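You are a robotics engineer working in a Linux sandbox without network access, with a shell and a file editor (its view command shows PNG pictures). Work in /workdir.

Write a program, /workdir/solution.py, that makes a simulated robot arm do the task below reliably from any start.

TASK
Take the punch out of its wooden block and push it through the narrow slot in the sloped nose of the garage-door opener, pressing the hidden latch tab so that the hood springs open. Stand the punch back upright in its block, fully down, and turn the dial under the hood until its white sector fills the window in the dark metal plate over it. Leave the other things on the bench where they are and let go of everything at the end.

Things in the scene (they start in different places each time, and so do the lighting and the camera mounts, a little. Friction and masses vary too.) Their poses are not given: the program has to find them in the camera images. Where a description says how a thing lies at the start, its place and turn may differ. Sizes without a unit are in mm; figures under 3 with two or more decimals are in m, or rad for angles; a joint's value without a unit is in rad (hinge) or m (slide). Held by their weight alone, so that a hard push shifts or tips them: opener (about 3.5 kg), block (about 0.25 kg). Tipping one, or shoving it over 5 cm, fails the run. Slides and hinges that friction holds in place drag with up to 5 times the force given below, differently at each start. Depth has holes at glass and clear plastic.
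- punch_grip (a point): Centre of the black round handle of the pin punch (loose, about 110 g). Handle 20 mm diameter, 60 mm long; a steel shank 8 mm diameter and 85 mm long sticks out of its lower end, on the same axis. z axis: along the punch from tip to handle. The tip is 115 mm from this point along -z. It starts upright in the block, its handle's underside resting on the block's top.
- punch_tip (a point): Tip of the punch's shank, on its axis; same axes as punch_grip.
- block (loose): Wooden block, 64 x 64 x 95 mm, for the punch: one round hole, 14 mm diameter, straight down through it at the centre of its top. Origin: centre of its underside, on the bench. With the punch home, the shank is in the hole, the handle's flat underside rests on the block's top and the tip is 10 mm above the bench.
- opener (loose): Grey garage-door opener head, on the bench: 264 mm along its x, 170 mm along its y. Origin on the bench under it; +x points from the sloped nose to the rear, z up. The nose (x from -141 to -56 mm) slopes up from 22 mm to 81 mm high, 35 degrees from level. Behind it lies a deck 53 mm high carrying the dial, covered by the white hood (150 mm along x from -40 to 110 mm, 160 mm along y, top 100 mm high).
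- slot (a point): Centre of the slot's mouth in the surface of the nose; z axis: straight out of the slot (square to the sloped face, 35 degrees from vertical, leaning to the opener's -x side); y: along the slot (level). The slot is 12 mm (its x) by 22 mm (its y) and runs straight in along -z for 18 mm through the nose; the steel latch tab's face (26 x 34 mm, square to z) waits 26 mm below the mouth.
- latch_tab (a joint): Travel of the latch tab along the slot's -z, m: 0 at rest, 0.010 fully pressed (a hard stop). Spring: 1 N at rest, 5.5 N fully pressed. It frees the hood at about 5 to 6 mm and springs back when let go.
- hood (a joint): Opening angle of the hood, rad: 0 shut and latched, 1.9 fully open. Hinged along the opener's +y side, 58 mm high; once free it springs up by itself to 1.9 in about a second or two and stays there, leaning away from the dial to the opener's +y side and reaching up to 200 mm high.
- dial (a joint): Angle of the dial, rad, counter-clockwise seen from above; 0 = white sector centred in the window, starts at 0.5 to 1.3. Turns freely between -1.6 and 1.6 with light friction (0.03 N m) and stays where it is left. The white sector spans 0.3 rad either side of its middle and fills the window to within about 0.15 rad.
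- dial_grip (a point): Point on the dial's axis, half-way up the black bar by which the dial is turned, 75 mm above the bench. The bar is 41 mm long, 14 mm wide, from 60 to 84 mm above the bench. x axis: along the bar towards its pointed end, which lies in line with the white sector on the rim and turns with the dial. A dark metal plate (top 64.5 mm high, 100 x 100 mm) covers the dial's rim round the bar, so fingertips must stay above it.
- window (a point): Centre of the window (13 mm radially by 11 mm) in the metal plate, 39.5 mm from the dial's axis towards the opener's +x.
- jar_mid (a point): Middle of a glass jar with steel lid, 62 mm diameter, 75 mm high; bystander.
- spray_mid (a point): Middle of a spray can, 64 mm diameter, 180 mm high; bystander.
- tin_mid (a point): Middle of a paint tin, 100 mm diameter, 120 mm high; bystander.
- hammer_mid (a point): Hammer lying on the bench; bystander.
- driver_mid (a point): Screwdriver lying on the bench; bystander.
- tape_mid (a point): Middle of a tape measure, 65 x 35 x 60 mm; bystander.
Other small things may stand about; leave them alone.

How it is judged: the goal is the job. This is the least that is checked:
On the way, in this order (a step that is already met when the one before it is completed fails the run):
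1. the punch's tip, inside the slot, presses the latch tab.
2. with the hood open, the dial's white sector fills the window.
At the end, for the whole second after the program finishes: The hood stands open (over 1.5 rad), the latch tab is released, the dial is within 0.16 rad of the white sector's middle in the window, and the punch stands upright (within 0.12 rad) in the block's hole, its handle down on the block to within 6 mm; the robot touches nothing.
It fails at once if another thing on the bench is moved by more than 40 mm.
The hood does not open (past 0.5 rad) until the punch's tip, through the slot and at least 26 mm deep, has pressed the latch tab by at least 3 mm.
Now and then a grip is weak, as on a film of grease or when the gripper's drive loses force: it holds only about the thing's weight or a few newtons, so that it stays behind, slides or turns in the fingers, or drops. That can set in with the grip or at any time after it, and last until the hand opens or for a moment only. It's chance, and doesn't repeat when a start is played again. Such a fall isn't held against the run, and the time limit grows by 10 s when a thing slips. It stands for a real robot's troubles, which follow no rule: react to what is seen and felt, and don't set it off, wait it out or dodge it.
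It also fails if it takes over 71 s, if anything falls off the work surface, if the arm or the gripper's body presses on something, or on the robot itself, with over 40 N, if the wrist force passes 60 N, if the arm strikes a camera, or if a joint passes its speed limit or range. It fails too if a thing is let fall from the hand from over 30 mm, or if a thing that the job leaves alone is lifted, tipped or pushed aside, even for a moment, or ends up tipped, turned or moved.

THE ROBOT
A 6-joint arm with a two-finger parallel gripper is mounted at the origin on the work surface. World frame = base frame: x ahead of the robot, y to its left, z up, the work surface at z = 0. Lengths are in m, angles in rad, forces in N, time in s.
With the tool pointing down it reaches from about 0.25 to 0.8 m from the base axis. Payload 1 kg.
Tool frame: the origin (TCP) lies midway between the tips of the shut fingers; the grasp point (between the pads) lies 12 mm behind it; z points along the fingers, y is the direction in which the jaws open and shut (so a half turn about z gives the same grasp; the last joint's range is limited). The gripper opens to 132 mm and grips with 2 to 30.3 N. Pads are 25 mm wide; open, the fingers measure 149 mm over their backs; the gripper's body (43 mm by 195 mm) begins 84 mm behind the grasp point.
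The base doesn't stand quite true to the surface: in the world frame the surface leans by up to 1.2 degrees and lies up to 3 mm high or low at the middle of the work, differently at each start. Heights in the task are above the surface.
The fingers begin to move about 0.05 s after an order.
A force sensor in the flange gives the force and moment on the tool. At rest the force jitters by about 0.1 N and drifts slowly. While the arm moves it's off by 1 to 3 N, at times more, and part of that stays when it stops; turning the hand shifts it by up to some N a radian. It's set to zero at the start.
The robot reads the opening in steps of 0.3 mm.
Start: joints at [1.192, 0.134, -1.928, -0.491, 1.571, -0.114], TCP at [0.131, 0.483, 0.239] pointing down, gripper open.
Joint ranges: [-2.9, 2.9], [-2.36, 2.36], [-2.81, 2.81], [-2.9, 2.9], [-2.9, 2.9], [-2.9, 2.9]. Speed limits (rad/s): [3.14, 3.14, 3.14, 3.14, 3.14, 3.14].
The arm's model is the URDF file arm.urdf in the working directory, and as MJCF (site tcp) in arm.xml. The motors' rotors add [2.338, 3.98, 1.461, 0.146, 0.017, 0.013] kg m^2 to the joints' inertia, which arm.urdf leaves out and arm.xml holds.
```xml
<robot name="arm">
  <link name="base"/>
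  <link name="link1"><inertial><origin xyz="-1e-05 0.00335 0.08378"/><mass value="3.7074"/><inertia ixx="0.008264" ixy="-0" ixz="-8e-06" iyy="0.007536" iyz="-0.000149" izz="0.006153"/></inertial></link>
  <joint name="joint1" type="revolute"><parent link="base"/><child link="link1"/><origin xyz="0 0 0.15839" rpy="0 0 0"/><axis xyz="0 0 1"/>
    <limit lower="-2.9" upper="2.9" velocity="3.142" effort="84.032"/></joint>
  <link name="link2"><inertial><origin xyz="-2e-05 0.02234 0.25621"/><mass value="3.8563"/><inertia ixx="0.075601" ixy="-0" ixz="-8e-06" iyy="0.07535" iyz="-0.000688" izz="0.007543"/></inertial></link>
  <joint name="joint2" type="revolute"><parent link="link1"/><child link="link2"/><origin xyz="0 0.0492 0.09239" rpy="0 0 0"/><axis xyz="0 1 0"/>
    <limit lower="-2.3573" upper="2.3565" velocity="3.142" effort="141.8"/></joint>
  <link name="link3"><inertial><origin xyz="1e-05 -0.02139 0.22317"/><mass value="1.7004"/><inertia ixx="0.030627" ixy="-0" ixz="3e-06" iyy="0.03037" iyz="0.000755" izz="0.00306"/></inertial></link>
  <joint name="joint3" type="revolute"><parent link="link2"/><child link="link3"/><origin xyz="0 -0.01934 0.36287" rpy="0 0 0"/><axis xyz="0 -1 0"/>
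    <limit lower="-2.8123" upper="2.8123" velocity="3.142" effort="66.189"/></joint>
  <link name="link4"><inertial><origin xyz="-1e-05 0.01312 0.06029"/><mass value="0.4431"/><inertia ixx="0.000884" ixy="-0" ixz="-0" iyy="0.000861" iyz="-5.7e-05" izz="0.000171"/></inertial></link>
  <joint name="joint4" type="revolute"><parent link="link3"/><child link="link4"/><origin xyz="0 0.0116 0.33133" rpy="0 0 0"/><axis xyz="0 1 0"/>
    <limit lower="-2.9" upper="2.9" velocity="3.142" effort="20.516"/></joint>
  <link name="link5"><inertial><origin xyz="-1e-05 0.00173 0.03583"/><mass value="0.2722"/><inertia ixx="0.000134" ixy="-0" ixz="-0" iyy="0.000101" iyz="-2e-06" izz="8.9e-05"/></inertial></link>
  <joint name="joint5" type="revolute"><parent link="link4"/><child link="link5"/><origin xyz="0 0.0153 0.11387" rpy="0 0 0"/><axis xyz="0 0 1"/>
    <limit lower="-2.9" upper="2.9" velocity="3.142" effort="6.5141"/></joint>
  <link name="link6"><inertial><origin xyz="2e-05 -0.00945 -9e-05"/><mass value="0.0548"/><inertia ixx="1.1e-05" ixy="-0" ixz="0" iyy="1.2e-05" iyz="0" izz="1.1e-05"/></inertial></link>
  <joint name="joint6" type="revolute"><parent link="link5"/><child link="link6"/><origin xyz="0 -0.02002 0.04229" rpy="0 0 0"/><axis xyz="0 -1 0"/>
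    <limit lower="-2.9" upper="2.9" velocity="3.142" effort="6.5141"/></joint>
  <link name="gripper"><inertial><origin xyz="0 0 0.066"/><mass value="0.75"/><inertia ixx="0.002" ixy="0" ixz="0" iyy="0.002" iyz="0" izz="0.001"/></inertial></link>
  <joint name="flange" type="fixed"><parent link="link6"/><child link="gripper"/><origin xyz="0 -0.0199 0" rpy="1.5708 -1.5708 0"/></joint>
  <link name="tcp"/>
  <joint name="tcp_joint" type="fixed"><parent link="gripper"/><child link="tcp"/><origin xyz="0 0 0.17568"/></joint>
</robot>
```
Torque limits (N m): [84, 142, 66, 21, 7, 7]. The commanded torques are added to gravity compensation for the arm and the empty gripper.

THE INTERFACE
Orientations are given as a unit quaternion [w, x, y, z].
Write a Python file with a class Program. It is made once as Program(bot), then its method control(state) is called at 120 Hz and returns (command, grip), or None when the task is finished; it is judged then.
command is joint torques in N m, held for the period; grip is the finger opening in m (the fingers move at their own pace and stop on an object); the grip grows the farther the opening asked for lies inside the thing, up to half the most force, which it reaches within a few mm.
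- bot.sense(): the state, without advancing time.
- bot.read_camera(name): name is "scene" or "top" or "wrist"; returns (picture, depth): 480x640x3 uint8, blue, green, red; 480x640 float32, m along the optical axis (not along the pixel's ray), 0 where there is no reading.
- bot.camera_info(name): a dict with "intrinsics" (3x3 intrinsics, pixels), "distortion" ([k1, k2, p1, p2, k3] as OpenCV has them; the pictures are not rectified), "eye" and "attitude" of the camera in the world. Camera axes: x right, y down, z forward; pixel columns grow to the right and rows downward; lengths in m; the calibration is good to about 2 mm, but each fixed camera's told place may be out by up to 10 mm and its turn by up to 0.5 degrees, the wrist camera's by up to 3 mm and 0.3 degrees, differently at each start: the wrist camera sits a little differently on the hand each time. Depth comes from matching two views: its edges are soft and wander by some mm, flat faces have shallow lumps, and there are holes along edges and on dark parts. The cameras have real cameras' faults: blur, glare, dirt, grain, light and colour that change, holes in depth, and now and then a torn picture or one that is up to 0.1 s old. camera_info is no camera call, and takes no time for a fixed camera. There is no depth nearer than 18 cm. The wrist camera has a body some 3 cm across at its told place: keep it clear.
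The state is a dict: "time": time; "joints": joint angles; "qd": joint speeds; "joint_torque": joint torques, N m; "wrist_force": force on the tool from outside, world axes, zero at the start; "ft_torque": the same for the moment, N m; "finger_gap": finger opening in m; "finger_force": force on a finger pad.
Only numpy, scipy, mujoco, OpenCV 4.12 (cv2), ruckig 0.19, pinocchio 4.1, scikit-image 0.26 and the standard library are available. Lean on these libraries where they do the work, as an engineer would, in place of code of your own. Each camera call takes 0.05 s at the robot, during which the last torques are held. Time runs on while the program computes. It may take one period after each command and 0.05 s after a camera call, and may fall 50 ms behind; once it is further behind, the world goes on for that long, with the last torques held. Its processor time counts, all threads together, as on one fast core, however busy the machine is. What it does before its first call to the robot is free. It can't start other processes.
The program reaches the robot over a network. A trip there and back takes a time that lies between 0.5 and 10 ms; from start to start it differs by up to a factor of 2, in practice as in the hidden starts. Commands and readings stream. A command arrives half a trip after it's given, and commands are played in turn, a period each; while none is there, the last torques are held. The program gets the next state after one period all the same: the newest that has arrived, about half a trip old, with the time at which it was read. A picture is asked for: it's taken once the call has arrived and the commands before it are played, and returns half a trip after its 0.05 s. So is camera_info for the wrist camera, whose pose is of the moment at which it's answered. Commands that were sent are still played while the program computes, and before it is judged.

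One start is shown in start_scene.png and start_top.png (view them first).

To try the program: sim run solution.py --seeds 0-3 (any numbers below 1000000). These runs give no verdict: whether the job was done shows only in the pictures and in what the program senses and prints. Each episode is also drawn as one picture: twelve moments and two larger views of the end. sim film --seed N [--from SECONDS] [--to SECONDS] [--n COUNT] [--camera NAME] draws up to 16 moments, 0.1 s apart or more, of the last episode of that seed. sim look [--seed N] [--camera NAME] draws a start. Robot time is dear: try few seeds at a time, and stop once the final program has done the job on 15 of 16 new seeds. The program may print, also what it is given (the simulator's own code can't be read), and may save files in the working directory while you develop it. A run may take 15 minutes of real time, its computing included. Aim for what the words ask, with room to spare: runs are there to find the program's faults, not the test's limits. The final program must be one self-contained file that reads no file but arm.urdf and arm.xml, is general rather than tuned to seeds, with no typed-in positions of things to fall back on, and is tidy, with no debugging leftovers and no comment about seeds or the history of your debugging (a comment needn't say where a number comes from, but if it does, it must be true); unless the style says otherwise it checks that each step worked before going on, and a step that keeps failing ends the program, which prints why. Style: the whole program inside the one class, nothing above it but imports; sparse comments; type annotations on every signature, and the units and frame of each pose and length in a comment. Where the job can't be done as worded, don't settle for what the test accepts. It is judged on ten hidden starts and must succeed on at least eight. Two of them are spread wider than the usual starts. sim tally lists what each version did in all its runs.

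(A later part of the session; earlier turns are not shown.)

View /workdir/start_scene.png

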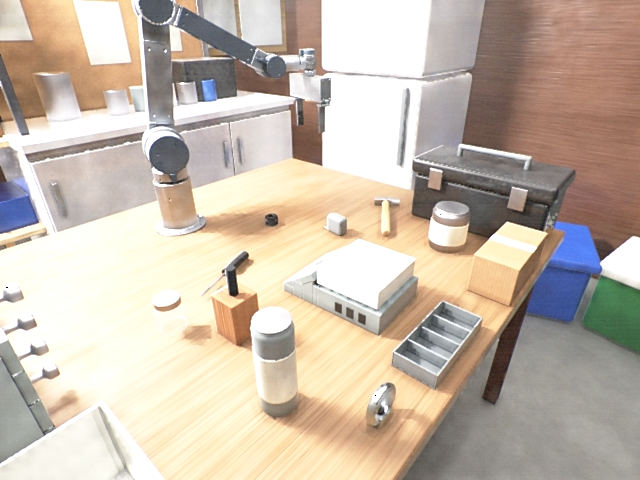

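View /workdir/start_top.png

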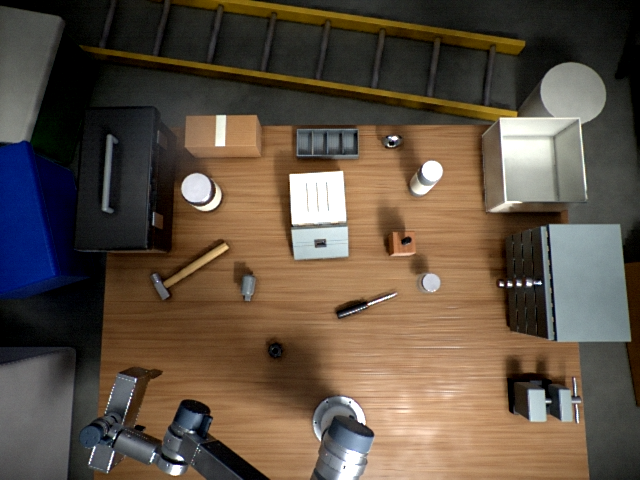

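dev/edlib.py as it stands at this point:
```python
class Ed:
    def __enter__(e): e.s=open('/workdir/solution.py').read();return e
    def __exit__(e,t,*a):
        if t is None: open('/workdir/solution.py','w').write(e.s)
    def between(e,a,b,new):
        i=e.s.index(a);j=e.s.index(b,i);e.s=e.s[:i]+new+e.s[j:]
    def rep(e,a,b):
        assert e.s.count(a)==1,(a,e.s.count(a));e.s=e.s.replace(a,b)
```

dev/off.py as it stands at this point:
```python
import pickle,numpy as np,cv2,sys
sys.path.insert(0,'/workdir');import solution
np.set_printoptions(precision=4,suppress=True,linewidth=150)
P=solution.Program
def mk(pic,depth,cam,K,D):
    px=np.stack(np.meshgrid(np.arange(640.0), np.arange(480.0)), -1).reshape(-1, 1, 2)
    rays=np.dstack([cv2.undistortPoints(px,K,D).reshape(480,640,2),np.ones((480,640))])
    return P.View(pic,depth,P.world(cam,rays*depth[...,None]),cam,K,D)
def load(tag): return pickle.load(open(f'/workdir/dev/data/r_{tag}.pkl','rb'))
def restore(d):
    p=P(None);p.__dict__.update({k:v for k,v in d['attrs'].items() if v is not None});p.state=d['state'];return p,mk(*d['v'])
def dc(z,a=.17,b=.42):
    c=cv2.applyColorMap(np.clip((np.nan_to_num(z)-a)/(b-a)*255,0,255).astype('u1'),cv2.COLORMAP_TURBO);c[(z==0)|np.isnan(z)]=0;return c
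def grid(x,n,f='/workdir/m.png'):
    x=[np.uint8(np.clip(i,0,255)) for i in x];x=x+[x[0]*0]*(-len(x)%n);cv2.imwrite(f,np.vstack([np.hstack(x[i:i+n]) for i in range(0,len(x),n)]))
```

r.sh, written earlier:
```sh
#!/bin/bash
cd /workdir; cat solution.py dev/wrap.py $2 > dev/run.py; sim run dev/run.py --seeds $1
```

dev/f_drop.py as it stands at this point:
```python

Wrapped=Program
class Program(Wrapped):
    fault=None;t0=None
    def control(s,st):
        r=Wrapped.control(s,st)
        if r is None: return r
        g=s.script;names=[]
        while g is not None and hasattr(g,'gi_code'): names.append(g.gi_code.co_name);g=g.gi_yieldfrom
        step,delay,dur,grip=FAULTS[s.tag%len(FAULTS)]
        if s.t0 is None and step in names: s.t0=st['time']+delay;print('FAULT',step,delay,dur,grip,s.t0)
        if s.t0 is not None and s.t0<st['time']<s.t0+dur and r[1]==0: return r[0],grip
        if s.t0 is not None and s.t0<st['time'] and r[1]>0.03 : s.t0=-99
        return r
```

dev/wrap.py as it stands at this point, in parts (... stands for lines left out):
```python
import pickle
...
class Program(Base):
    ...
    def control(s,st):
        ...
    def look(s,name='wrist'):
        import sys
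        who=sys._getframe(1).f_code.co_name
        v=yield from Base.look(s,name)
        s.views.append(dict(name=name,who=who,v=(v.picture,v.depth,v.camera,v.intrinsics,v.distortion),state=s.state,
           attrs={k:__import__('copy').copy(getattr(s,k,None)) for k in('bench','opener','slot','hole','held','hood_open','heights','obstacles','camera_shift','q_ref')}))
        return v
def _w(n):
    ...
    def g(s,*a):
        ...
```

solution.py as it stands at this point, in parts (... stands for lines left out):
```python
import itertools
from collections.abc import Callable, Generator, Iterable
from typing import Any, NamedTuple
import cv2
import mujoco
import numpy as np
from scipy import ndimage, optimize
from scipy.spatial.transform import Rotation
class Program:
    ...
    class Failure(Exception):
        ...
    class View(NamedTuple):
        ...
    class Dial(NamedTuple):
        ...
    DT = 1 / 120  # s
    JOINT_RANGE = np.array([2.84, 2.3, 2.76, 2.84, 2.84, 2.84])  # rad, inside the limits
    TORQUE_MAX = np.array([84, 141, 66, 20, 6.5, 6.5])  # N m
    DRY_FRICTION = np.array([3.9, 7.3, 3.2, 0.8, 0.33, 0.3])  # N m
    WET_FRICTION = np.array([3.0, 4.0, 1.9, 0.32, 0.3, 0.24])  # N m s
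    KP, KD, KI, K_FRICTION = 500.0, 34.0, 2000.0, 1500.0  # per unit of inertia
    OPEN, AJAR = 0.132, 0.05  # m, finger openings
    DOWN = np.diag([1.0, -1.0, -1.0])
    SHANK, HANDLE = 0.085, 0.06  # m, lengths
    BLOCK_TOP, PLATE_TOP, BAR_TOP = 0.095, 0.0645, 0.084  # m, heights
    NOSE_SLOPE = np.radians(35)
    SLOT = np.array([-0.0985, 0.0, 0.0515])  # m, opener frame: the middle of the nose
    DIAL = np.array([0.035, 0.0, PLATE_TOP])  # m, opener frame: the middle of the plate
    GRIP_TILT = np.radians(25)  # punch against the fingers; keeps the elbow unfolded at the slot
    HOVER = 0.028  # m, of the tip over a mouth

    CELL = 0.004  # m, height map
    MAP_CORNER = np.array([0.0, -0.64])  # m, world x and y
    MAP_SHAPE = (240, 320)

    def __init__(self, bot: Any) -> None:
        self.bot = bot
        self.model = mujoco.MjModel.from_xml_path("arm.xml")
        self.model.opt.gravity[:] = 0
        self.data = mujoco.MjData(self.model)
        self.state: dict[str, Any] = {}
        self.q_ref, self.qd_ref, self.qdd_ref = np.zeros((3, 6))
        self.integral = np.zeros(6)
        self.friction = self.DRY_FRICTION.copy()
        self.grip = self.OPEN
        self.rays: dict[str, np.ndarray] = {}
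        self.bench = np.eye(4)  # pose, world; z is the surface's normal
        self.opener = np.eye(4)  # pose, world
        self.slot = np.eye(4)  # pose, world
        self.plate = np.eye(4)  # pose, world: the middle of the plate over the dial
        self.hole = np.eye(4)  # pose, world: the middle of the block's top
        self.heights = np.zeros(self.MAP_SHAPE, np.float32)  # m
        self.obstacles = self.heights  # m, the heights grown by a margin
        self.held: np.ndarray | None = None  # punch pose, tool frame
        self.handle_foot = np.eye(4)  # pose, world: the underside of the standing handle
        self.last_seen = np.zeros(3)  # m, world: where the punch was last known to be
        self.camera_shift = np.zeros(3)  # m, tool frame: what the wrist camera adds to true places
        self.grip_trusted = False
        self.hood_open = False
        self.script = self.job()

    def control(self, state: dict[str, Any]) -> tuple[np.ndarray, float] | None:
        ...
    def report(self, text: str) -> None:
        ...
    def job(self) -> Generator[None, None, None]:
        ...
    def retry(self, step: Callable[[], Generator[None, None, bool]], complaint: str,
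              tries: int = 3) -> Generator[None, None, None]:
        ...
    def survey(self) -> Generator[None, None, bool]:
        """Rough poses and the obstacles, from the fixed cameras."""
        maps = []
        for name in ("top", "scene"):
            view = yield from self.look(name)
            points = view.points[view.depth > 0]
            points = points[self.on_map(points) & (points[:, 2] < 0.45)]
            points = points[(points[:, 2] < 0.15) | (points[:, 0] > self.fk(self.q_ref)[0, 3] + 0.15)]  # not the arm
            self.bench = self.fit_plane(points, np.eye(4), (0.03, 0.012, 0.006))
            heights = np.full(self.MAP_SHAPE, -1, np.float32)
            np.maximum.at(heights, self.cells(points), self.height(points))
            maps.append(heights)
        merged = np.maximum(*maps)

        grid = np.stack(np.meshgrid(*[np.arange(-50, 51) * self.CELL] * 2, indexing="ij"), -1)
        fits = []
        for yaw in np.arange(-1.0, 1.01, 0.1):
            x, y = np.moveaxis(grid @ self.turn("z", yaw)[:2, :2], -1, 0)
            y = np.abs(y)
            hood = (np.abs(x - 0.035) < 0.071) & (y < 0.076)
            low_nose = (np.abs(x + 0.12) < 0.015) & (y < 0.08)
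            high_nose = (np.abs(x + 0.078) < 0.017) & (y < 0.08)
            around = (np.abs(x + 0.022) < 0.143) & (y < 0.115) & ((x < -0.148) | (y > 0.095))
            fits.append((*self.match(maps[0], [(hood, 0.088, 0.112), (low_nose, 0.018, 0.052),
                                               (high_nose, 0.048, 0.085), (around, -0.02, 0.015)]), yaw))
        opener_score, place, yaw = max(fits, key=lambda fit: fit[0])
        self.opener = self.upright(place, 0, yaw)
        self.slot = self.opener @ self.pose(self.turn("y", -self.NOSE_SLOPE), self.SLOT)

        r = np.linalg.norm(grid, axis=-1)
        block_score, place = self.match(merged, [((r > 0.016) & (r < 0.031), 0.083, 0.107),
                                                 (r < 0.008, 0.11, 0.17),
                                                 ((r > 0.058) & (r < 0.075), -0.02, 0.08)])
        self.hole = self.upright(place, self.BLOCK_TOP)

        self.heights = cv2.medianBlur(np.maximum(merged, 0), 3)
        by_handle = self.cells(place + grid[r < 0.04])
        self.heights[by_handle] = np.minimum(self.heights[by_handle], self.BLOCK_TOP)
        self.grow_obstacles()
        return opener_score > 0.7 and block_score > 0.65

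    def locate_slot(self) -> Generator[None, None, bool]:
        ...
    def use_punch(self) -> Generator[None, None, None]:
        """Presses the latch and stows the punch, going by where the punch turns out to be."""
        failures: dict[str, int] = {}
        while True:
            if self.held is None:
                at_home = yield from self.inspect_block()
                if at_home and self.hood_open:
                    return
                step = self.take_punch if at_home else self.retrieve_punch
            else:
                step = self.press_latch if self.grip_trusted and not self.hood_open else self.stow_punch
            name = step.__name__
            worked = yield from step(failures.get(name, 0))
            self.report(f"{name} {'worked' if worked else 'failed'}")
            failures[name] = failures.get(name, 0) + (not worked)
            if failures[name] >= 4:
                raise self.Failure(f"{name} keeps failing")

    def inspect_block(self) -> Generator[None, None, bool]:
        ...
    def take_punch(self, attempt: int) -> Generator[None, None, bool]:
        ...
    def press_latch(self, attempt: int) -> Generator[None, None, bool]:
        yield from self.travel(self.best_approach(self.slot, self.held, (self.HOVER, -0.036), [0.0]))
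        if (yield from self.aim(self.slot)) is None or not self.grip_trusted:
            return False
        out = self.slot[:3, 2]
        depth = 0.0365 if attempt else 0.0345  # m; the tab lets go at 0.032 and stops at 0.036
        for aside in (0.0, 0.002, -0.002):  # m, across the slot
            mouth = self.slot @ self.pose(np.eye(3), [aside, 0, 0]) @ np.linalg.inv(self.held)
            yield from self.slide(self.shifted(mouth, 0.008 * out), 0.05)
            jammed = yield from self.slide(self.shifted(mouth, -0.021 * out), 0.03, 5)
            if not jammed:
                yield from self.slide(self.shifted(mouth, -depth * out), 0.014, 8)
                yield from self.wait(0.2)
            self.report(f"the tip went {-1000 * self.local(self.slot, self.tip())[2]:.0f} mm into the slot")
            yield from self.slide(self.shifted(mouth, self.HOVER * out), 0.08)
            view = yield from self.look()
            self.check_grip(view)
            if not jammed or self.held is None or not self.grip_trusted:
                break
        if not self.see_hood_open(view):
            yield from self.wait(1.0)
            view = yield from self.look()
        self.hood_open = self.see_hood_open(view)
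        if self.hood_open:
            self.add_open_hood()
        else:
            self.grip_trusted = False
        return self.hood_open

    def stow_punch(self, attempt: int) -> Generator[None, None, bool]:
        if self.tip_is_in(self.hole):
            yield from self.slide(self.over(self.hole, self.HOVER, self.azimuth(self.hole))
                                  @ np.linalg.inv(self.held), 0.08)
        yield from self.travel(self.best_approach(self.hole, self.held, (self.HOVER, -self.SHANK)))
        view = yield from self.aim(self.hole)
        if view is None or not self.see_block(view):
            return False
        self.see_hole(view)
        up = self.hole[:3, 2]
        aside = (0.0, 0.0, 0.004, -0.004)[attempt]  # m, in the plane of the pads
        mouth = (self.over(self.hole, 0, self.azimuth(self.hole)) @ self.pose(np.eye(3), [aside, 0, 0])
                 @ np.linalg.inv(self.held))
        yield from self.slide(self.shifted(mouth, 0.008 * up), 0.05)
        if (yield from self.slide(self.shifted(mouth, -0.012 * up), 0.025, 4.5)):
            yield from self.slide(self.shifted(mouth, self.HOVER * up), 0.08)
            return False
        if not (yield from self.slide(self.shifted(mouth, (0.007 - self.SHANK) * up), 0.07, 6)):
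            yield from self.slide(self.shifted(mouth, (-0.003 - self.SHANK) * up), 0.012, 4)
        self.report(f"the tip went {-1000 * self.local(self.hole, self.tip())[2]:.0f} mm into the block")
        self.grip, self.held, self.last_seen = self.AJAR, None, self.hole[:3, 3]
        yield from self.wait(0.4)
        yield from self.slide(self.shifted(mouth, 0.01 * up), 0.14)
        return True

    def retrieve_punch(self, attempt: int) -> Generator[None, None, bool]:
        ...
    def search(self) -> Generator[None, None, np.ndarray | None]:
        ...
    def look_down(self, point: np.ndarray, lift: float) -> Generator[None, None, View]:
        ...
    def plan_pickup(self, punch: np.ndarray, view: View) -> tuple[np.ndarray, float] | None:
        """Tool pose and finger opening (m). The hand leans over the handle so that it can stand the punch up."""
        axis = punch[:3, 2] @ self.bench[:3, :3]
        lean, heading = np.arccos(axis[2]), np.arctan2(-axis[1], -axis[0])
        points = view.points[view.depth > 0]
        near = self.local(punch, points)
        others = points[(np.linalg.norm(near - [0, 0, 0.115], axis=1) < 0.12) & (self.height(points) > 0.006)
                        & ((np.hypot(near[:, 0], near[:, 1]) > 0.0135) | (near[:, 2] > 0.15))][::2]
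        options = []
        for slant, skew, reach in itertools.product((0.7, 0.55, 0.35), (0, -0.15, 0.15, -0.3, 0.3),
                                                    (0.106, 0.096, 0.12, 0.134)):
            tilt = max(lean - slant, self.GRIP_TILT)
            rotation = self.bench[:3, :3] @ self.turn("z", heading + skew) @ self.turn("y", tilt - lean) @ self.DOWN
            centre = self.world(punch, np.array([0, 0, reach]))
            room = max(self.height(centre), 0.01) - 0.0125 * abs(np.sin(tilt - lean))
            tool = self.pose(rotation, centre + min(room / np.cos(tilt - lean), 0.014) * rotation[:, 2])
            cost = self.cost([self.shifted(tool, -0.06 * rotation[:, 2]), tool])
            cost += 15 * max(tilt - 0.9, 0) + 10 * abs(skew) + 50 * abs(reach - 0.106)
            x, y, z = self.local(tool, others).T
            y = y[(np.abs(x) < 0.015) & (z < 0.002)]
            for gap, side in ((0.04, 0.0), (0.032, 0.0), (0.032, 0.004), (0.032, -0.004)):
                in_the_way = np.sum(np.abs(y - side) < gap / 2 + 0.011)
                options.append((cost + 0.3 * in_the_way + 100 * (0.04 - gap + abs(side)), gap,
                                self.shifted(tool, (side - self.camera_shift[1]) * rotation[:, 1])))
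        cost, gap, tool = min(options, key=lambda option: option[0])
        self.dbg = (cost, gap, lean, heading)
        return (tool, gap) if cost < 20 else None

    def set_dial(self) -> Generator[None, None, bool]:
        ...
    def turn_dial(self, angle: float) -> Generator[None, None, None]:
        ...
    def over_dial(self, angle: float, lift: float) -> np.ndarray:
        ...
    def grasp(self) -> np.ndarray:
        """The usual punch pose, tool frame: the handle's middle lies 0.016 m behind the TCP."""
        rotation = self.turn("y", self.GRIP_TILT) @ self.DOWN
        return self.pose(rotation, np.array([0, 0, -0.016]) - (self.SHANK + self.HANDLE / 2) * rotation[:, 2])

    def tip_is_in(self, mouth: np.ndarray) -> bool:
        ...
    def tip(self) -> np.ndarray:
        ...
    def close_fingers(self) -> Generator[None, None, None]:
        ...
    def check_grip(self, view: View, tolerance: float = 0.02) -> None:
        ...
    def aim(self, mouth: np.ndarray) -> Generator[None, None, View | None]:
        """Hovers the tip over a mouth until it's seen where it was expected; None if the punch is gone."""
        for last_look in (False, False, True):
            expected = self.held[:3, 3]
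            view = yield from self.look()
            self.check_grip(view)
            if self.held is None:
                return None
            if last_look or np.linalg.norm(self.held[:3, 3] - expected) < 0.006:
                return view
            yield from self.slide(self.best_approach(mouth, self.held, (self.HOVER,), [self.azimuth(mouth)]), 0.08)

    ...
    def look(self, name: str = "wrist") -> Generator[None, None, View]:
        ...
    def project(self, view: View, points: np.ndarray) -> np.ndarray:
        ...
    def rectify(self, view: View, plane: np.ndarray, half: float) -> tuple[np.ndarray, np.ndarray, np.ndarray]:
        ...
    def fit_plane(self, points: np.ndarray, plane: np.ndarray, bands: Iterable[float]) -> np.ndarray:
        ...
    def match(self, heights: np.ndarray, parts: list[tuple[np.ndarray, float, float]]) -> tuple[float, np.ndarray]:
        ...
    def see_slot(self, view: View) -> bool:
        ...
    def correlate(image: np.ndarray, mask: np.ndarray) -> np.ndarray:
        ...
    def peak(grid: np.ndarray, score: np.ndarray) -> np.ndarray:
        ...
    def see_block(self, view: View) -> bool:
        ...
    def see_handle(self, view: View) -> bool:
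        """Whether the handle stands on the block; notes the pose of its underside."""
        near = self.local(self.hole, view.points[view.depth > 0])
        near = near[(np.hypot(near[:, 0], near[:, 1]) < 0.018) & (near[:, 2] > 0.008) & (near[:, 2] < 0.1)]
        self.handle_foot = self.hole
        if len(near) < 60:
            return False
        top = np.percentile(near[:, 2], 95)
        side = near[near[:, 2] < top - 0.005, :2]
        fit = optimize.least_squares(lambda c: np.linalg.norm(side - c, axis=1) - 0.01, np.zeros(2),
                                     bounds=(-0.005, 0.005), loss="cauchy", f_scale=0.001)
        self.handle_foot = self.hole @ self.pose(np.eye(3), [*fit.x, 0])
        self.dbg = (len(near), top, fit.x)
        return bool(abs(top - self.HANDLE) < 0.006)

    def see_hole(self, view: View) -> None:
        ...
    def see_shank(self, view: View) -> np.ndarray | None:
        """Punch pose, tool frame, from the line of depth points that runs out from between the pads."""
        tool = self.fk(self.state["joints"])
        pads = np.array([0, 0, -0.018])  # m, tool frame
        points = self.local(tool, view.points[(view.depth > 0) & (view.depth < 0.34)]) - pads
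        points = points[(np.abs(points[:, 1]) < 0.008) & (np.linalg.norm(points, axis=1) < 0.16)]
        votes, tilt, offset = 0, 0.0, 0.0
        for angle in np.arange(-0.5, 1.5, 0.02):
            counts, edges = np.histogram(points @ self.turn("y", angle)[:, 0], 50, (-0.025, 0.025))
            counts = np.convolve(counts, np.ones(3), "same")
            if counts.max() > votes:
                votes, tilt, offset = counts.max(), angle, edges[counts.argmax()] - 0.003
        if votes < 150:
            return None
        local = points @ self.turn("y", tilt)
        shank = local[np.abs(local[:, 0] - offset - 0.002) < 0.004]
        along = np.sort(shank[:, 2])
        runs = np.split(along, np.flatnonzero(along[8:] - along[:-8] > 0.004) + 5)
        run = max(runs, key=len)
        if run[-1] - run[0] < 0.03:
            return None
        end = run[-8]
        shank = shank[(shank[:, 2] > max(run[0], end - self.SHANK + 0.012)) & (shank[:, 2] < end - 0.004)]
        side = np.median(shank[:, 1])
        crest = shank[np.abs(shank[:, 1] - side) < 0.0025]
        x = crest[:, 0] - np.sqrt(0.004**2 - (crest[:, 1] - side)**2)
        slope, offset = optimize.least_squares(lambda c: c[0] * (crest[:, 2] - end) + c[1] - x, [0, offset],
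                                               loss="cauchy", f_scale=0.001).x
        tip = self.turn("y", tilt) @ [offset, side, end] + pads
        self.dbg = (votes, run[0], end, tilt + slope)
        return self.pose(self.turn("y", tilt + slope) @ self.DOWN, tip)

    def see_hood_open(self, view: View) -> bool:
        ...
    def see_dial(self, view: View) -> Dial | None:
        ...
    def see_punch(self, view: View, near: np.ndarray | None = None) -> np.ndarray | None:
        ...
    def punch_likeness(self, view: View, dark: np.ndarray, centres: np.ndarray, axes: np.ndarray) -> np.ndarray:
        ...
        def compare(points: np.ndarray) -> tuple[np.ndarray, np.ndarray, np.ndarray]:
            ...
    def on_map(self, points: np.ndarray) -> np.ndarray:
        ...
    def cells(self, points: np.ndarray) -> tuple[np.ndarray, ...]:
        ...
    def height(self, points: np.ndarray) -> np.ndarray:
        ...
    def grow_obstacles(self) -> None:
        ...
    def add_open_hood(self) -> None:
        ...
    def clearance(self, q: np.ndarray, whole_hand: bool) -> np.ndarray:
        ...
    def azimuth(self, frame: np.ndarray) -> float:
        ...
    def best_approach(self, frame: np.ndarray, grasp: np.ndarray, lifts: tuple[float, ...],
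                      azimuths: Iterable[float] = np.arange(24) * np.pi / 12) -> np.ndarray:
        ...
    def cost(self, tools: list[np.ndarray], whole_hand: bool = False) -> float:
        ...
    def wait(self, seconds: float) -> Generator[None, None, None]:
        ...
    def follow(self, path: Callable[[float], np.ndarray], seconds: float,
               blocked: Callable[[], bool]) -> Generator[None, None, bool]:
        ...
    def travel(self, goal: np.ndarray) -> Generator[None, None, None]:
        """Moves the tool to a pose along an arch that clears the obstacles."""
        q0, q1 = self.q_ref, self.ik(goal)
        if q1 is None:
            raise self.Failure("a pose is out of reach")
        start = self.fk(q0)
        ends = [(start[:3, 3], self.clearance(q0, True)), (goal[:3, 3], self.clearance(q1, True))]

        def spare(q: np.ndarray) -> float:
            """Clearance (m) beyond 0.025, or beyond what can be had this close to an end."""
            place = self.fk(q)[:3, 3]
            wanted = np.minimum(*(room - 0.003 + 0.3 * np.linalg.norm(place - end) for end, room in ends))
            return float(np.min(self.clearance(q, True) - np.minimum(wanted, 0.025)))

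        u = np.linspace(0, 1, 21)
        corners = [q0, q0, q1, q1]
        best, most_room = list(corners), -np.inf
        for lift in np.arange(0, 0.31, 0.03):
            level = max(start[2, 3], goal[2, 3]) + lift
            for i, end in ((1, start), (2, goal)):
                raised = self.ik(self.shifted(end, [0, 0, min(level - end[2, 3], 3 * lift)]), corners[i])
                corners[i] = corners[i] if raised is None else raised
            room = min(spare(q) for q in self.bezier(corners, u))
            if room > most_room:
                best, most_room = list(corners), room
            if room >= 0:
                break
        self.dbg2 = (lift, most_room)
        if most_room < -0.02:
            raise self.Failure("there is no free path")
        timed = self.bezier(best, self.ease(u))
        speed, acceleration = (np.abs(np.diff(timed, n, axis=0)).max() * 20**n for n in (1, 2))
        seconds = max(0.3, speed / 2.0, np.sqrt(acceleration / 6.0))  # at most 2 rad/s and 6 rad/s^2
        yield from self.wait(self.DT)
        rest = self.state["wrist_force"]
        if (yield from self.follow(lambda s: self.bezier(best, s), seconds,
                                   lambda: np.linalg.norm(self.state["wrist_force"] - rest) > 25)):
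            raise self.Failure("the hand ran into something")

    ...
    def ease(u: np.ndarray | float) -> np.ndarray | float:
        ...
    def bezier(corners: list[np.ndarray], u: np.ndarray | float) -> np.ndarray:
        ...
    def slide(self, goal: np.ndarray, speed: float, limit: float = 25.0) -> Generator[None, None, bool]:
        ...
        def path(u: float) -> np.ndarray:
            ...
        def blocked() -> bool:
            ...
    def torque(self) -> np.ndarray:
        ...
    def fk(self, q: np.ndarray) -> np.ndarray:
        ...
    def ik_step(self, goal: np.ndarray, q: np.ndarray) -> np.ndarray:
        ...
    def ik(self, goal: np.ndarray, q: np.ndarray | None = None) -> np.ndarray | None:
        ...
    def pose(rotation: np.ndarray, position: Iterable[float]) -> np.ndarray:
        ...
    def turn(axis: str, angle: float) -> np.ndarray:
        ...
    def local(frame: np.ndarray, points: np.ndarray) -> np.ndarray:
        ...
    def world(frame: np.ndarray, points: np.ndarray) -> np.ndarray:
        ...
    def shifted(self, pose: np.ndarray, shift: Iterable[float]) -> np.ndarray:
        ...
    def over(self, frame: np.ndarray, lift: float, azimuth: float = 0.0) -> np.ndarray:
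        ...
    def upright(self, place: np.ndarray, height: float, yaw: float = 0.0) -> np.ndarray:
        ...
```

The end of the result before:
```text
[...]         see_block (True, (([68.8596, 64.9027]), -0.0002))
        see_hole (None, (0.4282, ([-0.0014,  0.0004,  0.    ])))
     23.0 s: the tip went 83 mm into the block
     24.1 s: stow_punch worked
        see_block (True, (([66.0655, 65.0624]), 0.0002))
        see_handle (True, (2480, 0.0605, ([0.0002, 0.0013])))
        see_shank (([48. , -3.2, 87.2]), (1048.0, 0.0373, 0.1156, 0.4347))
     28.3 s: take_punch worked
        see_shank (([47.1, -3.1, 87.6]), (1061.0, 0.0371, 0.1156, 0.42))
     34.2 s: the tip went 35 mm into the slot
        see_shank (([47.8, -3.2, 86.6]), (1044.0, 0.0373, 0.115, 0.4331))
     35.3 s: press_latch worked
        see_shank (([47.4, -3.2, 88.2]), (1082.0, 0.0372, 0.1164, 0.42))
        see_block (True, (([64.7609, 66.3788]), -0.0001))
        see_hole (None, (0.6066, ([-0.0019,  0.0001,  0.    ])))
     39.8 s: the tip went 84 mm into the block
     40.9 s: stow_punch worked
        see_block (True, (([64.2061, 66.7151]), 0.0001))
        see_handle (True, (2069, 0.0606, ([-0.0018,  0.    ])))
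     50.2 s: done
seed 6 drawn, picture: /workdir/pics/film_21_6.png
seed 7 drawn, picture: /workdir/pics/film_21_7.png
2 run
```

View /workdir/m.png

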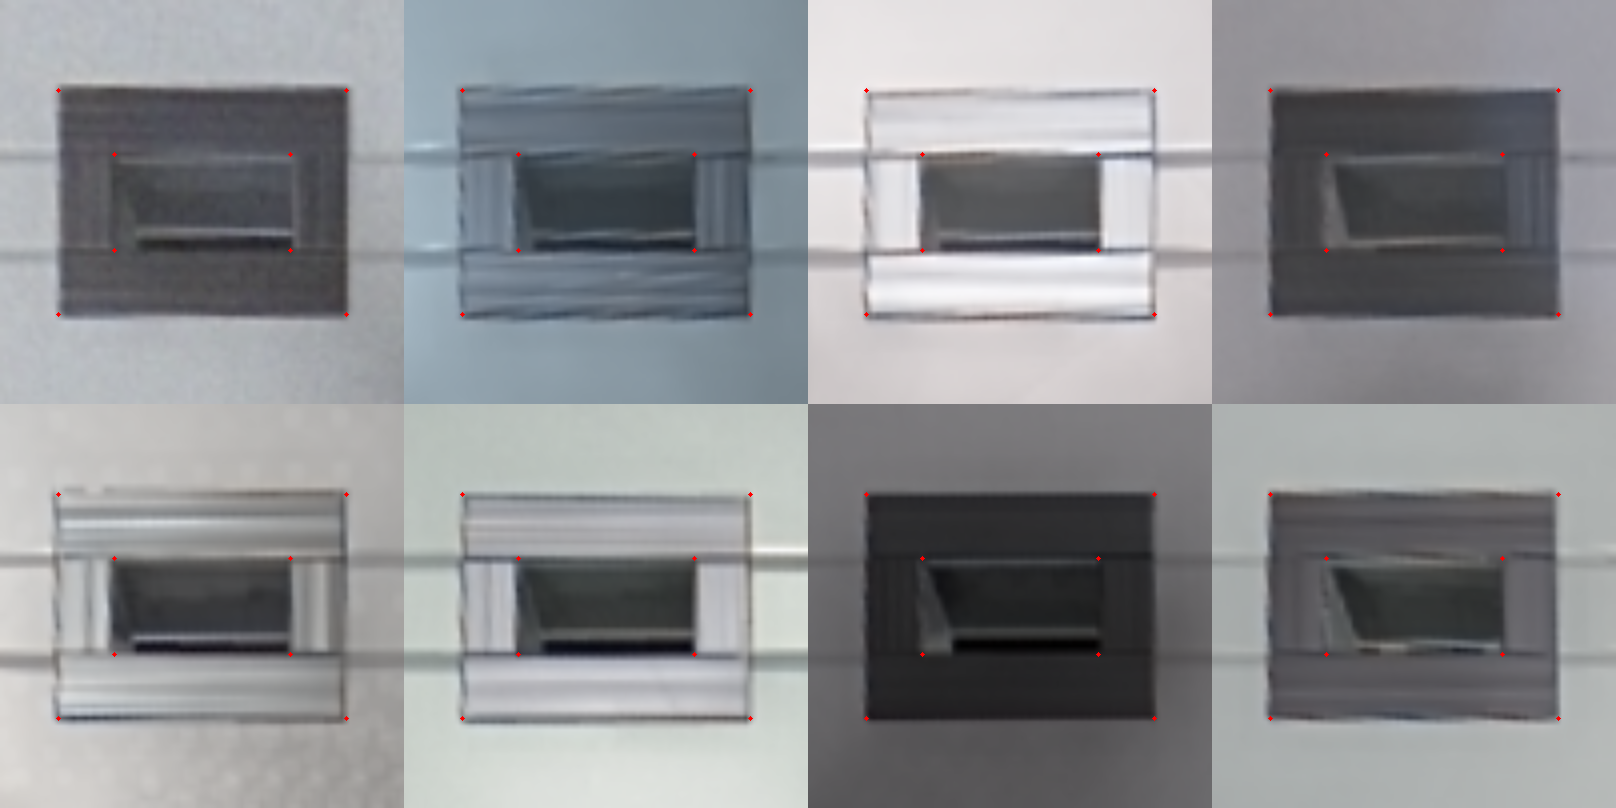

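```bash
cd /workdir; sim film --seed 6 --from 7.5 --to 23 --n 16
```

```text
picture: /workdir/pics/part_1_6.png
```

View /workdir/pics/part_1_6.png

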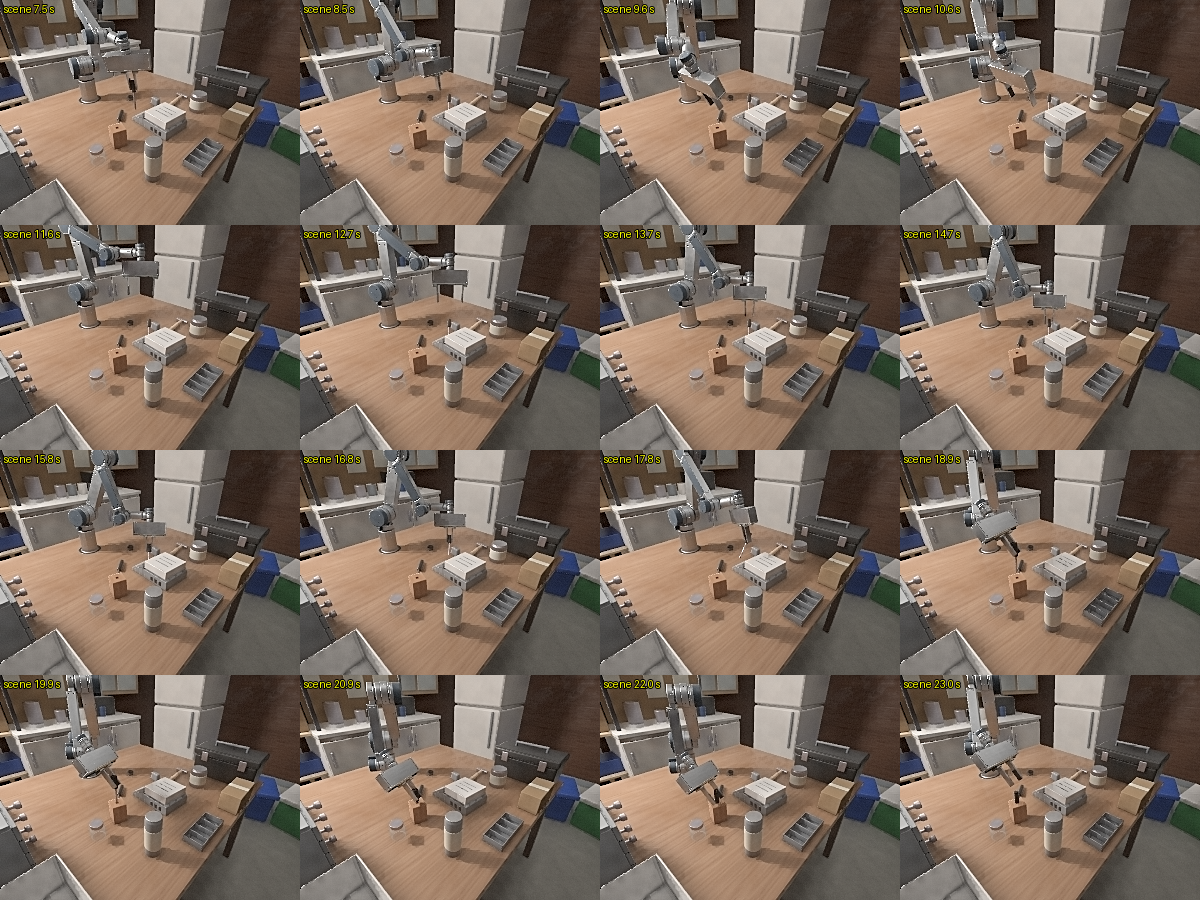

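```bash
cd /workdir/dev; python - <<'E'
from edlib import *
with Ed() as e:
    e.rep('''        seconds = max(0.3, speed / 2.0, np.sqrt(acceleration / 6.0))  # at most 2 rad/s and 6 rad/s^2
''','''        top_speed, top_acceleration = (2.0, 6.0) if self.held is None else (1.3, 2.5)  # rad/s, rad/s^2
        seconds = max(0.3, speed / top_speed, np.sqrt(acceleration / top_acceleration))
''')
    e.rep('''        depth = 0.0365 if attempt else 0.0345  # m; the tab lets go at 0.032 and stops at 0.036
''','')
    e.rep('''            if not jammed:
                yield from self.slide(self.shifted(mouth, -depth * out), 0.014, 8)
                yield from self.wait(0.2)
''','''            if not jammed:  # on to the tab's stop, 0.036 m deep
                yield from self.slide(self.shifted(mouth, -0.038 * out), 0.011, 7)
                yield from self.wait(0.1)
''')
    e.rep("(-0.003 - self.SHANK) * up), 0.012, 4)","(-0.004 - self.SHANK) * up), 0.011, 4)")
    e.rep('''            if self.held is None:
                at_home = yield from self.inspect_block()
''','''            if self.held is None:
                by_block = np.linalg.norm((self.last_seen - self.hole[:3, 3])[:2]) < 0.06
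                at_home = by_block and (yield from self.inspect_block())
''')
    e.rep('''            failures[name] = failures.get(name, 0) + (not worked)
''','''            if self.held is None and self.grip == 0:  # rise clear of a punch that has stayed behind
                yield from self.slide(self.shifted(self.fk(self.q_ref), [0, 0, 0.05]), 0.12)
            failures[name] = failures.get(name, 0) + (not worked)
''')
    e.rep("        self.hole = self.upright(place, self.BLOCK_TOP)\n","        self.hole = self.upright(place, self.BLOCK_TOP)\n        self.last_seen = self.hole[:3, 3]\n")
    e.between("        fit = optimize.least_squares(lambda c: np.linalg.norm(side","        return bool(abs(top","""        if len(side) > 50:
            fit = optimize.least_squares(lambda c: 1000 * (np.linalg.norm(side - c, axis=1) - 0.01), np.zeros(2),
                                         bounds=(-0.005, 0.005), loss="cauchy")
            self.handle_foot = self.hole @ self.pose(np.eye(3), [*fit.x, 0])
        self.dbg = (len(near), top)
""")
    e.rep("""lambda c: c[0] * (crest[:, 2] - end) + c[1] - x, [0, offset],
                                               loss="cauchy", f_scale=0.001).x""","""lambda c: 1000 * (c[0] * (crest[:, 2] - end) + c[1] - x),
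                                               np.polyfit(crest[:, 2] - end, x, 1), loss="cauchy").x""")
E
cat > o9.py <<'E'
from off import *
import glob
p=P(None);p.q_ref=np.array([0,.1,-2.3,-1,1.57,0]);p.state={'finger_gap':.02};p.held=p.grasp()
for r in (.34,.37,.40,.43,.6,.68):
    row=[]
    for yaw in (-.8,-.5,0,.5,.8):
        S=p.pose(p.turn('z',yaw)@p.turn('y',-p.NOSE_SLOPE),[r,0,.0515]);q=[p.ik(p.over(S,l)@np.linalg.inv(p.held)) for l in (.028,-.038)]
        row.append(None if any(x is None for x in q) else (round(float(min(x[2] for x in q)),2),round(float(min(p.clearance(x,False).min() for x in q)),3)))
    print('slot',r,row)
for r in (.35,.4,.7,.75,.8):
    H=p.pose(np.eye(3),[r,0,.095]);print('block',r,p.ik(p.best_approach(H,p.held,(.028,-.085))), 'dial',p.ik(p.pose(p.DOWN,[r,0,.145])))
for f in glob.glob('/workdir/dev/data/r_*'):
    V,L=pickle.load(open(f,'rb'));a=V[3]['attrs'];print(a['slot'][:2,3],np.arctan2(a['opener'][1,0],a['opener'][0,0]).round(2),a['hole'][:2,3])
E
python o9.py
```

```text
Traceback (most recent call last):
  File "/workdir/dev/o9.py", line 3, in <module>
    p=P(None);p.q_ref=np.array([0,.1,-2.3,-1,1.57,0]);p.state={'finger_gap':.02};p.held=p.grasp()
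  File "/workdir/solution.py", line 60, in __init__
    self.model = mujoco.MjModel.from_xml_path("arm.xml")
                 ~~~~~~~~~~~~~~~~~~~~~~~~~~~~^^^^^^^^^^^
ValueError: ParseXML: Error opening file 'arm.xml'
```

```bash
cd /workdir; python dev/o9.py
```

```text
slot 0.34 [(-2.76, 0.005), None, None, None, (-2.75, 0.006)]
slot 0.37 [(-2.67, 0.021), (-2.73, 0.001), None, (-2.72, 0.005), (-2.66, 0.016)]
slot 0.4 [(-2.58, 0.048), (-2.66, 0.021), (-2.71, 0.001), (-2.65, 0.018), (-2.58, 0.044)]
slot 0.43 [(-2.5, 0.052), (-2.58, 0.047), (-2.63, 0.03), (-2.57, 0.048), (-2.49, 0.056)]
slot 0.6 [(-1.99, 0.127), (-2.07, 0.123), (-2.13, 0.124), (-2.07, 0.125), (-1.98, 0.129)]
slot 0.68 [(-1.71, 0.147), (-1.8, 0.144), (-1.86, 0.147), (-1.8, 0.145), (-1.7, 0.149)]
block 0.35 [ 0.007  -0.1013 -2.1206 -0.1279  1.2695 -0.7293] dial [-0.1629 -0.071  -2.5066 -0.8648  1.5708 -0.1629]
block 0.4 [ 0.0063  0.0387 -1.9861 -0.1336  1.2693 -0.73  ] dial [-0.1424  0.0687 -2.3672 -0.8651  1.5708 -0.1424]
block 0.7 [ 0.0342  0.7491 -1.0549 -0.098   1.1546 -1.2462] dial [-0.0812  0.7543 -1.302  -0.4855  1.5708 -0.0812]
block 0.75 [-0.1873  0.8436 -0.908  -0.0942  1.999   1.3647] dial [-0.0758  0.891  -1.0449 -0.3651  1.5708 -0.0758]
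block 0.8 [-0.1769  0.9559 -0.7584 -0.183   2.0055  1.6644] dial [-0.071   1.0637 -0.7088 -0.2017  1.5708 -0.071 ]
[0.5317 0.0711] -0.21 [ 0.576 -0.268]
[0.4824 0.0318] 0.17 [ 0.54  -0.168]
[0.477  0.0815] 0.17 [ 0.416 -0.284]
[0.461 0.154] 0.27 [ 0.528 -0.228]
[0.5016 0.1241] -0.28 [ 0.5   -0.196]
[0.453  0.2316] -0.2 [ 0.668 -0.156]
[0.534  0.0408] -0.25 [ 0.564 -0.36 ]
[0.5222 0.2074] -0.13 [ 0.404 -0.348]
[0.5074 0.1388] -0.16 [ 0.632 -0.232]
[ 0.4506 -0.0458] -0.25 [ 0.62  -0.312]
[0.5003 0.1131] -0.14 [ 0.524 -0.224]
[0.4727 0.105 ] -0.07 [ 0.528 -0.172]
[0.4521 0.0299] 0.05 [ 0.568 -0.32 ]
```

```bash
cd /workdir/dev; python - <<'E'
from edlib import *
with Ed() as e:
    e.rep("    GRIP_TILT = np.radians(25)  # punch against the fingers; keeps the elbow unfolded at the slot\n","")
    e.rep("        self.grip_trusted = False\n        self.hood_open = False\n","        self.grip_tilt = 0.0  # rad, of the punch against the fingers\n        self.grip_trusted = False\n        self.hood_open = False\n")
    e.s=e.s.replace("self.GRIP_TILT","self.grip_tilt")
    e.rep("""self.NOSE_SLOPE), self.SLOT)

""","""self.NOSE_SLOPE), self.SLOT)
        # A tilted grip lets the hand stand nearly upright at the slot, which keeps the elbow unfolded.
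        self.grip_tilt = np.radians(np.interp(np.hypot(*self.slot[:2, 3]), (0.40, 0.45), (35, 25)))

""")
E
cd ..; sed -i 's/FAULTS\[s.tag%len(FAULTS)\]/FAULTS[s.tag]/' dev/f_drop.py; sed -i "s/'camera_shift',/'camera_shift','grip_tilt',/" dev/wrap.py
(cat dev/f_drop.py; echo "FAULTS={38116:('take_punch',0,30,0.01985),40645:('stow_punch',1.0,.5,.023),38607:('press_latch',1.0,.5,.023),37194:('take_punch',1.9,.5,.023),36261:('press_latch',5.1,1,.023),41111:('press_latch',.3,.5,.023)}") > dev/f.py; dev/r.sh 8-13 dev/f.py > dev/out_f.txt;  grep -v "see_hood\|see_dial\|see_block\|see_hole\|see_slot\|see_handle" dev/out_f.txt
```

```text
seed 8: ran (31.6 s, 0.63 s of it while the program computed)
  peaks (forces smoothed over 0.04 s; joint_speed as a share of its limit): {'wrist_N': 12.65, 'joint_speed': 0.65}
  printed:
    TAG 38116
    FAULT take_punch 0 30 0.01985 4.4667
        see_shank (([48.1, -3.1, 88.4]), (1005.0, 0.0367, 0.1167, 0.433))
      7.1 s: take_punch worked
        see_shank (([48.8, -3. , 89.2]), (1046.0, 0.0367, 0.1178, 0.437))
     12.2 s: the tip went 37 mm into the slot
        see_shank (([47.3, -3.1, 86.5]), (1032.0, 0.0365, 0.1147, 0.4314))
     13.3 s: press_latch worked
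        see_shank (([47.8, -3. , 86.9]), (1037.0, 0.0367, 0.1153, 0.436))
     18.4 s: the tip went 83 mm into the block
     19.4 s: stow_punch worked
     30.2 s: done
seed 9: ran (33.79 s, 0.67 s of it while the program computed)
  peaks (forces smoothed over 0.04 s; joint_speed as a share of its limit): {'wrist_N': 11.55, 'joint_speed': 0.65}
  printed:
    TAG 40645
        see_shank (([48.7, -1.3, 90.5]), (982.0, 0.0369, 0.1189, 0.4387))
      7.3 s: take_punch worked
        see_shank (([47.6, -1.3, 87.8]), (1015.0, 0.0367, 0.116, 0.44))
     12.3 s: the tip went 36 mm into the slot
        see_shank (([48.4, -1.3, 89.5]), (1020.0, 0.0371, 0.1179, 0.438))
     13.4 s: press_latch worked
    FAULT stow_punch 1.0 0.5 0.023 14.45
        see_shank (None, None)
     15.9 s: the punch has slipped out of the fingers
     15.9 s: stow_punch failed
        see_punch (([ 439.2, -360.8,   13. ]), (0.944, ([ 0.4661, -0.249 ,  0.0126]), ([ 0.2333,  0.9724, -0.0033]), 101))
        see_punch (([ 439.4, -362.2,   13.8]), (0.9611, ([ 0.4656, -0.2503,  0.0133]), ([ 0.2276,  0.9737, -0.0043]), 133))
        plan_pickup ((([ 459.2, -270.3,    7.5]), 0.04), (11.76, 0.04, 1.5653, -1.8005))
        see_shank (None, None)
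     27.3 s: retrieve_punch worked
        see_shank (None, None)
     30.8 s: stow_punch failed
        see_shank (None, None)
     31.9 s: stow_punch failed
        see_shank (None, None)
     32.5 s: stow_punch failed
    Giving up at 32.5 s: stow_punch keeps failing
seed 10: ran (63.23 s, 0.85 s of it while the program computed)
  peaks (forces smoothed over 0.04 s; joint_speed as a share of its limit): {'wrist_N': 10.38, 'joint_speed': 0.65}
  printed:
    TAG 38607
        see_shank (([49.1, -4.5, 88.2]), (1033.0, 0.0375, 0.117, 0.4408))
      7.1 s: take_punch worked
    FAULT press_latch 1.0 0.5 0.023 8.075
        see_shank (None, None)
      9.5 s: the punch has slipped out of the fingers
      9.5 s: press_latch failed
        see_punch (([198.4, 157.1,  12.3]), (0.9307, ([0.3066, 0.1179, 0.0125]), ([ 0.9402, -0.3406,  0.0019]), 116))
        see_punch (([200.2, 155.6,  13.3]), (0.9619, ([0.3097, 0.1202, 0.0123]), ([ 0.9515, -0.3074, -0.0085]), 138))
        plan_pickup ((([301.4, 127.9,  10.1]), 0.04), (5.5083, 0.04, 1.5632, 2.829))
        see_shank (([75.9, -4.8, 72.2]), (1510.0, 0.0347, 0.1167, 0.8415))
     22.1 s: retrieve_punch worked
        see_shank (([76.2, -5. , 72. ]), (1562.0, 0.0344, 0.1165, 0.8447))
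     27.9 s: the tip went 83 mm into the block
     29.0 s: stow_punch worked
        see_shank (([ 66.3,  -2.5, 111.5]), (998.0, 0.0837, 0.1454, 0.4323))
     32.9 s: the punch has slipped out of the fingers
     32.9 s: take_punch failed
        see_shank (([48.2, -3.8, 89.2]), (998.0, 0.037, 0.1175, 0.4287))
     36.9 s: take_punch worked
        see_shank (([47.5, -3.8, 87.8]), (981.0, 0.0373, 0.116, 0.4288))
     44.8 s: the tip went 36 mm into the slot
        see_shank (([47.6, -3.7, 88.2]), (1009.0, 0.037, 0.1163, 0.4261))
     45.9 s: press_latch worked
        see_shank (([47.5, -3.8, 87.5]), (1047.0, 0.037, 0.1157, 0.4285))
     51.1 s: the tip went 84 mm into the block
     52.1 s: stow_punch worked
     61.9 s: done
seed 11: ran (34.04 s, 0.56 s of it while the program computed)
  peaks (forces smoothed over 0.04 s; joint_speed as a share of its limit): {'wrist_N': 10.97, 'joint_speed': 0.61}
  printed:
    TAG 37194
    FAULT take_punch 1.9 0.5 0.023 6.058299999999999
        see_shank (([ 66.1,  -1.1, 111.3]), (1170.0, 0.0836, 0.1452, 0.4441))
      6.8 s: the punch has slipped out of the fingers
      6.8 s: take_punch failed
        see_shank (([47.5, -1.3, 86.4]), (1069.0, 0.0371, 0.1147, 0.4347))
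     10.9 s: take_punch worked
        see_shank (([48.2, -1.3, 88.1]), (1058.0, 0.0374, 0.1165, 0.4326))
     15.9 s: the tip went 36 mm into the slot
        see_shank (([47.6, -1.4, 87.3]), (1022.0, 0.0372, 0.1156, 0.4302))
     17.0 s: press_latch worked
        see_shank (([47.5, -1.3, 87.2]), (1043.0, 0.0369, 0.1154, 0.43))
     22.0 s: the tip went 83 mm into the block
     23.1 s: stow_punch worked
     32.7 s: done
seed 12: ran (43.64 s, 0.81 s of it while the program computed)
  peaks (forces smoothed over 0.04 s; joint_speed as a share of its limit): {'wrist_N': 10.69, 'joint_speed': 0.65}
  printed:
    TAG 36261
        see_shank (([47.4, -2.8, 85.4]), (994.0, 0.0371, 0.1137, 0.4379))
      6.8 s: take_punch worked
    FAULT press_latch 5.1 1 0.023 11.9333
        see_shank (([47.7, -2.7, 85.7]), (983.0, 0.0367, 0.1142, 0.4416))
     11.8 s: the tip went 34 mm into the slot
        see_shank (([34.6, -1.8, 91. ]), (725.0, 0.037, 0.1117, 0.6143))
     12.9 s: press_latch worked
        see_shank (None, None)
     15.5 s: the punch has slipped out of the fingers
     15.5 s: stow_punch failed
        see_punch (([470.5, 227.5,  34.4]), (0.7689, ([0.3799, 0.2448, 0.1031]), ([-0.788 ,  0.1508,  0.597 ]), 284))
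        see_punch (([470.5, 226.5,  35.3]), (0.7924, ([0.3798, 0.2458, 0.1033]), ([-0.7884,  0.1674,  0.592 ]), 170))
        plan_pickup ((([391.2, 240.4,  84.9]), 0.04), (2.2445, 0.04, 0.9237, -0.2061))
        see_shank (([56.4, -3.9, 73.8]), (1041.0, 0.0382, 0.1077, 0.5801))
     23.4 s: retrieve_punch worked
        see_shank (([56.7, -4. , 74. ]), (1034.0, 0.0384, 0.108, 0.5853))
     28.9 s: the tip went 86 mm into the block
     30.0 s: stow_punch worked
     42.3 s: done
seed 13: stopped at 43.54 s: the program stopped with an error, or used up its computing time (43.54 s, 0.82 s of it while the program computed)
  peaks (forces smoothed over 0.04 s; joint_speed as a share of its limit): {'wrist_N': 2.69, 'joint_speed': 0.65}
  printed:
    Traceback (most recent call last):
      File "/workdir/dev/run.py", line 999, in control
        r=Wrapped.control(s,st)
      File "/workdir/dev/run.py", line 975, in control
        s.saved=1;pickle.dump((s.views,np.array(s.log)),open(f'dev/data/r_{s.tag}.pkl','wb'))
                  ~~~~~~~~~~~^^^^^^^^^^^^^^^^^^^^^^^^^^^^^^^^^^^^^^^^^^^^^^^^^^^^^^^^^^^^^^^^
    OSError: [Errno 27] File too large
    TAG 41111
        see_shank (([47.9, -0.9, 85.9]), (1039.0, 0.0368, 0.1144, 0.4473))
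      6.8 s: take_punch worked
    FAULT press_latch 0.3 0.5 0.023 7.1333
        see_shank (None, None)
      9.2 s: the punch has slipped out of the fingers
      9.2 s: press_latch failed
        see_punch (None, (0.4968, ([0.6472, 0.0081, 0.0458]), ([ 0.7857, -0.1829, -0.591 ]), 152))
        see_punch (None, (0.4791, ([0.499 , 0.1188, 0.0439]), ([-0.2519,  0.9158, -0.3129]), 89))
        see_punch (None, (0.4695, ([ 0.4061, -0.0568,  0.0182]), ([ 0.4543, -0.8909, -0.0033]), 42))
        see_punch (None, (0.5246, ([ 0.4031, -0.05  ,  0.0134]), ([-0.3085,  0.9511,  0.0133]), 52))
        see_punch (None, (0.5174, ([ 0.5447, -0.2719,  0.0573]), ([ 0.7447, -0.2986,  0.5968]), 16))
        see_punch (None, (0.4919, ([ 0.3959, -0.027 ,  0.0196]), ([ 0.21  , -0.9764, -0.0502]), 80))
        see_punch (None, (0.4693, ([0.5238, 0.53  , 0.1581]), ([-0.6815, -0.017 ,  0.7316]), 48))
     20.5 s: retrieve_punch failed
        see_punch (None, (0.4985, ([ 0.4037, -0.0466,  0.0179]), ([ 0.1862, -0.9812,  0.0499]), 199))
        see_punch (None, (0.4812, ([ 0.4029, -0.0395,  0.0188]), ([-0.2375,  0.9657,  0.1051]), 106))
        see_punch (None, (0.4556, ([ 0.4022, -0.0539,  0.0185]), ([ 0.4174, -0.9086, -0.018 ]), 47))
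        see_punch (None, (0.5261, ([ 0.402 , -0.0506,  0.0125]), ([-0.3222,  0.9467,  0.007 ]), 52))
        see_punch (None, (0.4842, ([ 0.5257, -0.2646,  0.0516]), ([ 0.6781, -0.2677,  0.6844]), 16))
        see_punch (None, (0.5223, ([ 0.3975, -0.0334,  0.0188]), ([ 0.2036, -0.9762, -0.0752]), 74))
        see_punch (None, (0.5417, ([0.5072, 0.5302, 0.1627]), ([-0.7331, -0.025 ,  0.6797]), 41))
     31.6 s: retrieve_punch failed
        see_punch (([551.3,  24.9,  53. ]), (0.5522, ([0.6642, 0.0055, 0.0435]), ([ 0.9821, -0.1691, -0.0826]), 177))
        see_punch (None, (0.4903, ([ 0.6682, -0.0047,  0.0018]), ([ 0.9876, -0.1556, -0.0201]), 28))
     34.5 s: no way to get the fingers round the punch
     34.5 s: retrieve_punch failed
        see_punch (None, (0.4381, ([0.3897, 0.1835, 0.0253]), ([-0.9377, -0.2834,  0.2009]), 22))
        see_punch (None, (0.376, ([ 0.5191, -0.2377,  0.1094]), ([ 0.0091, -0.406 , -0.9138]), 101))
        see_punch (None, (0.4494, ([ 0.4044, -0.058 ,  0.0184]), ([ 0.4089, -0.9125, -0.013 ]), 52))
        see_punch (None, (0.5441, ([0.5161, 0.5273, 0.1703]), ([-0.6588, -0.066 ,  0.7494]), 56))
        see_punch (([ 435.6, -158.2,   13. ]), (0.5648, ([ 0.4034, -0.0478,  0.0103]), ([-0.2794,  0.9599, -0.0236]), 106))
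        see_punch (None, (0.5242, ([ 0.4017, -0.0495,  0.0106]), ([-0.3128,  0.9489, -0.0411]), 116))
     43.5 s: no way to get the fingers round the punch
     43.5 s: retrieve_punch failed
    Giving up at 43.5 s: retrieve_punch keeps failing
seed 8 drawn, picture: /workdir/pics/film_27_8.png
seed 9 drawn, picture: /workdir/pics/film_27_9.png
seed 10 drawn, picture: /workdir/pics/film_27_10.png
seed 11 drawn, picture: /workdir/pics/film_27_11.png
seed 12 drawn, picture: /workdir/pics/film_27_12.png
seed 13 drawn, picture: /workdir/pics/film_27_13.png
6 run
```

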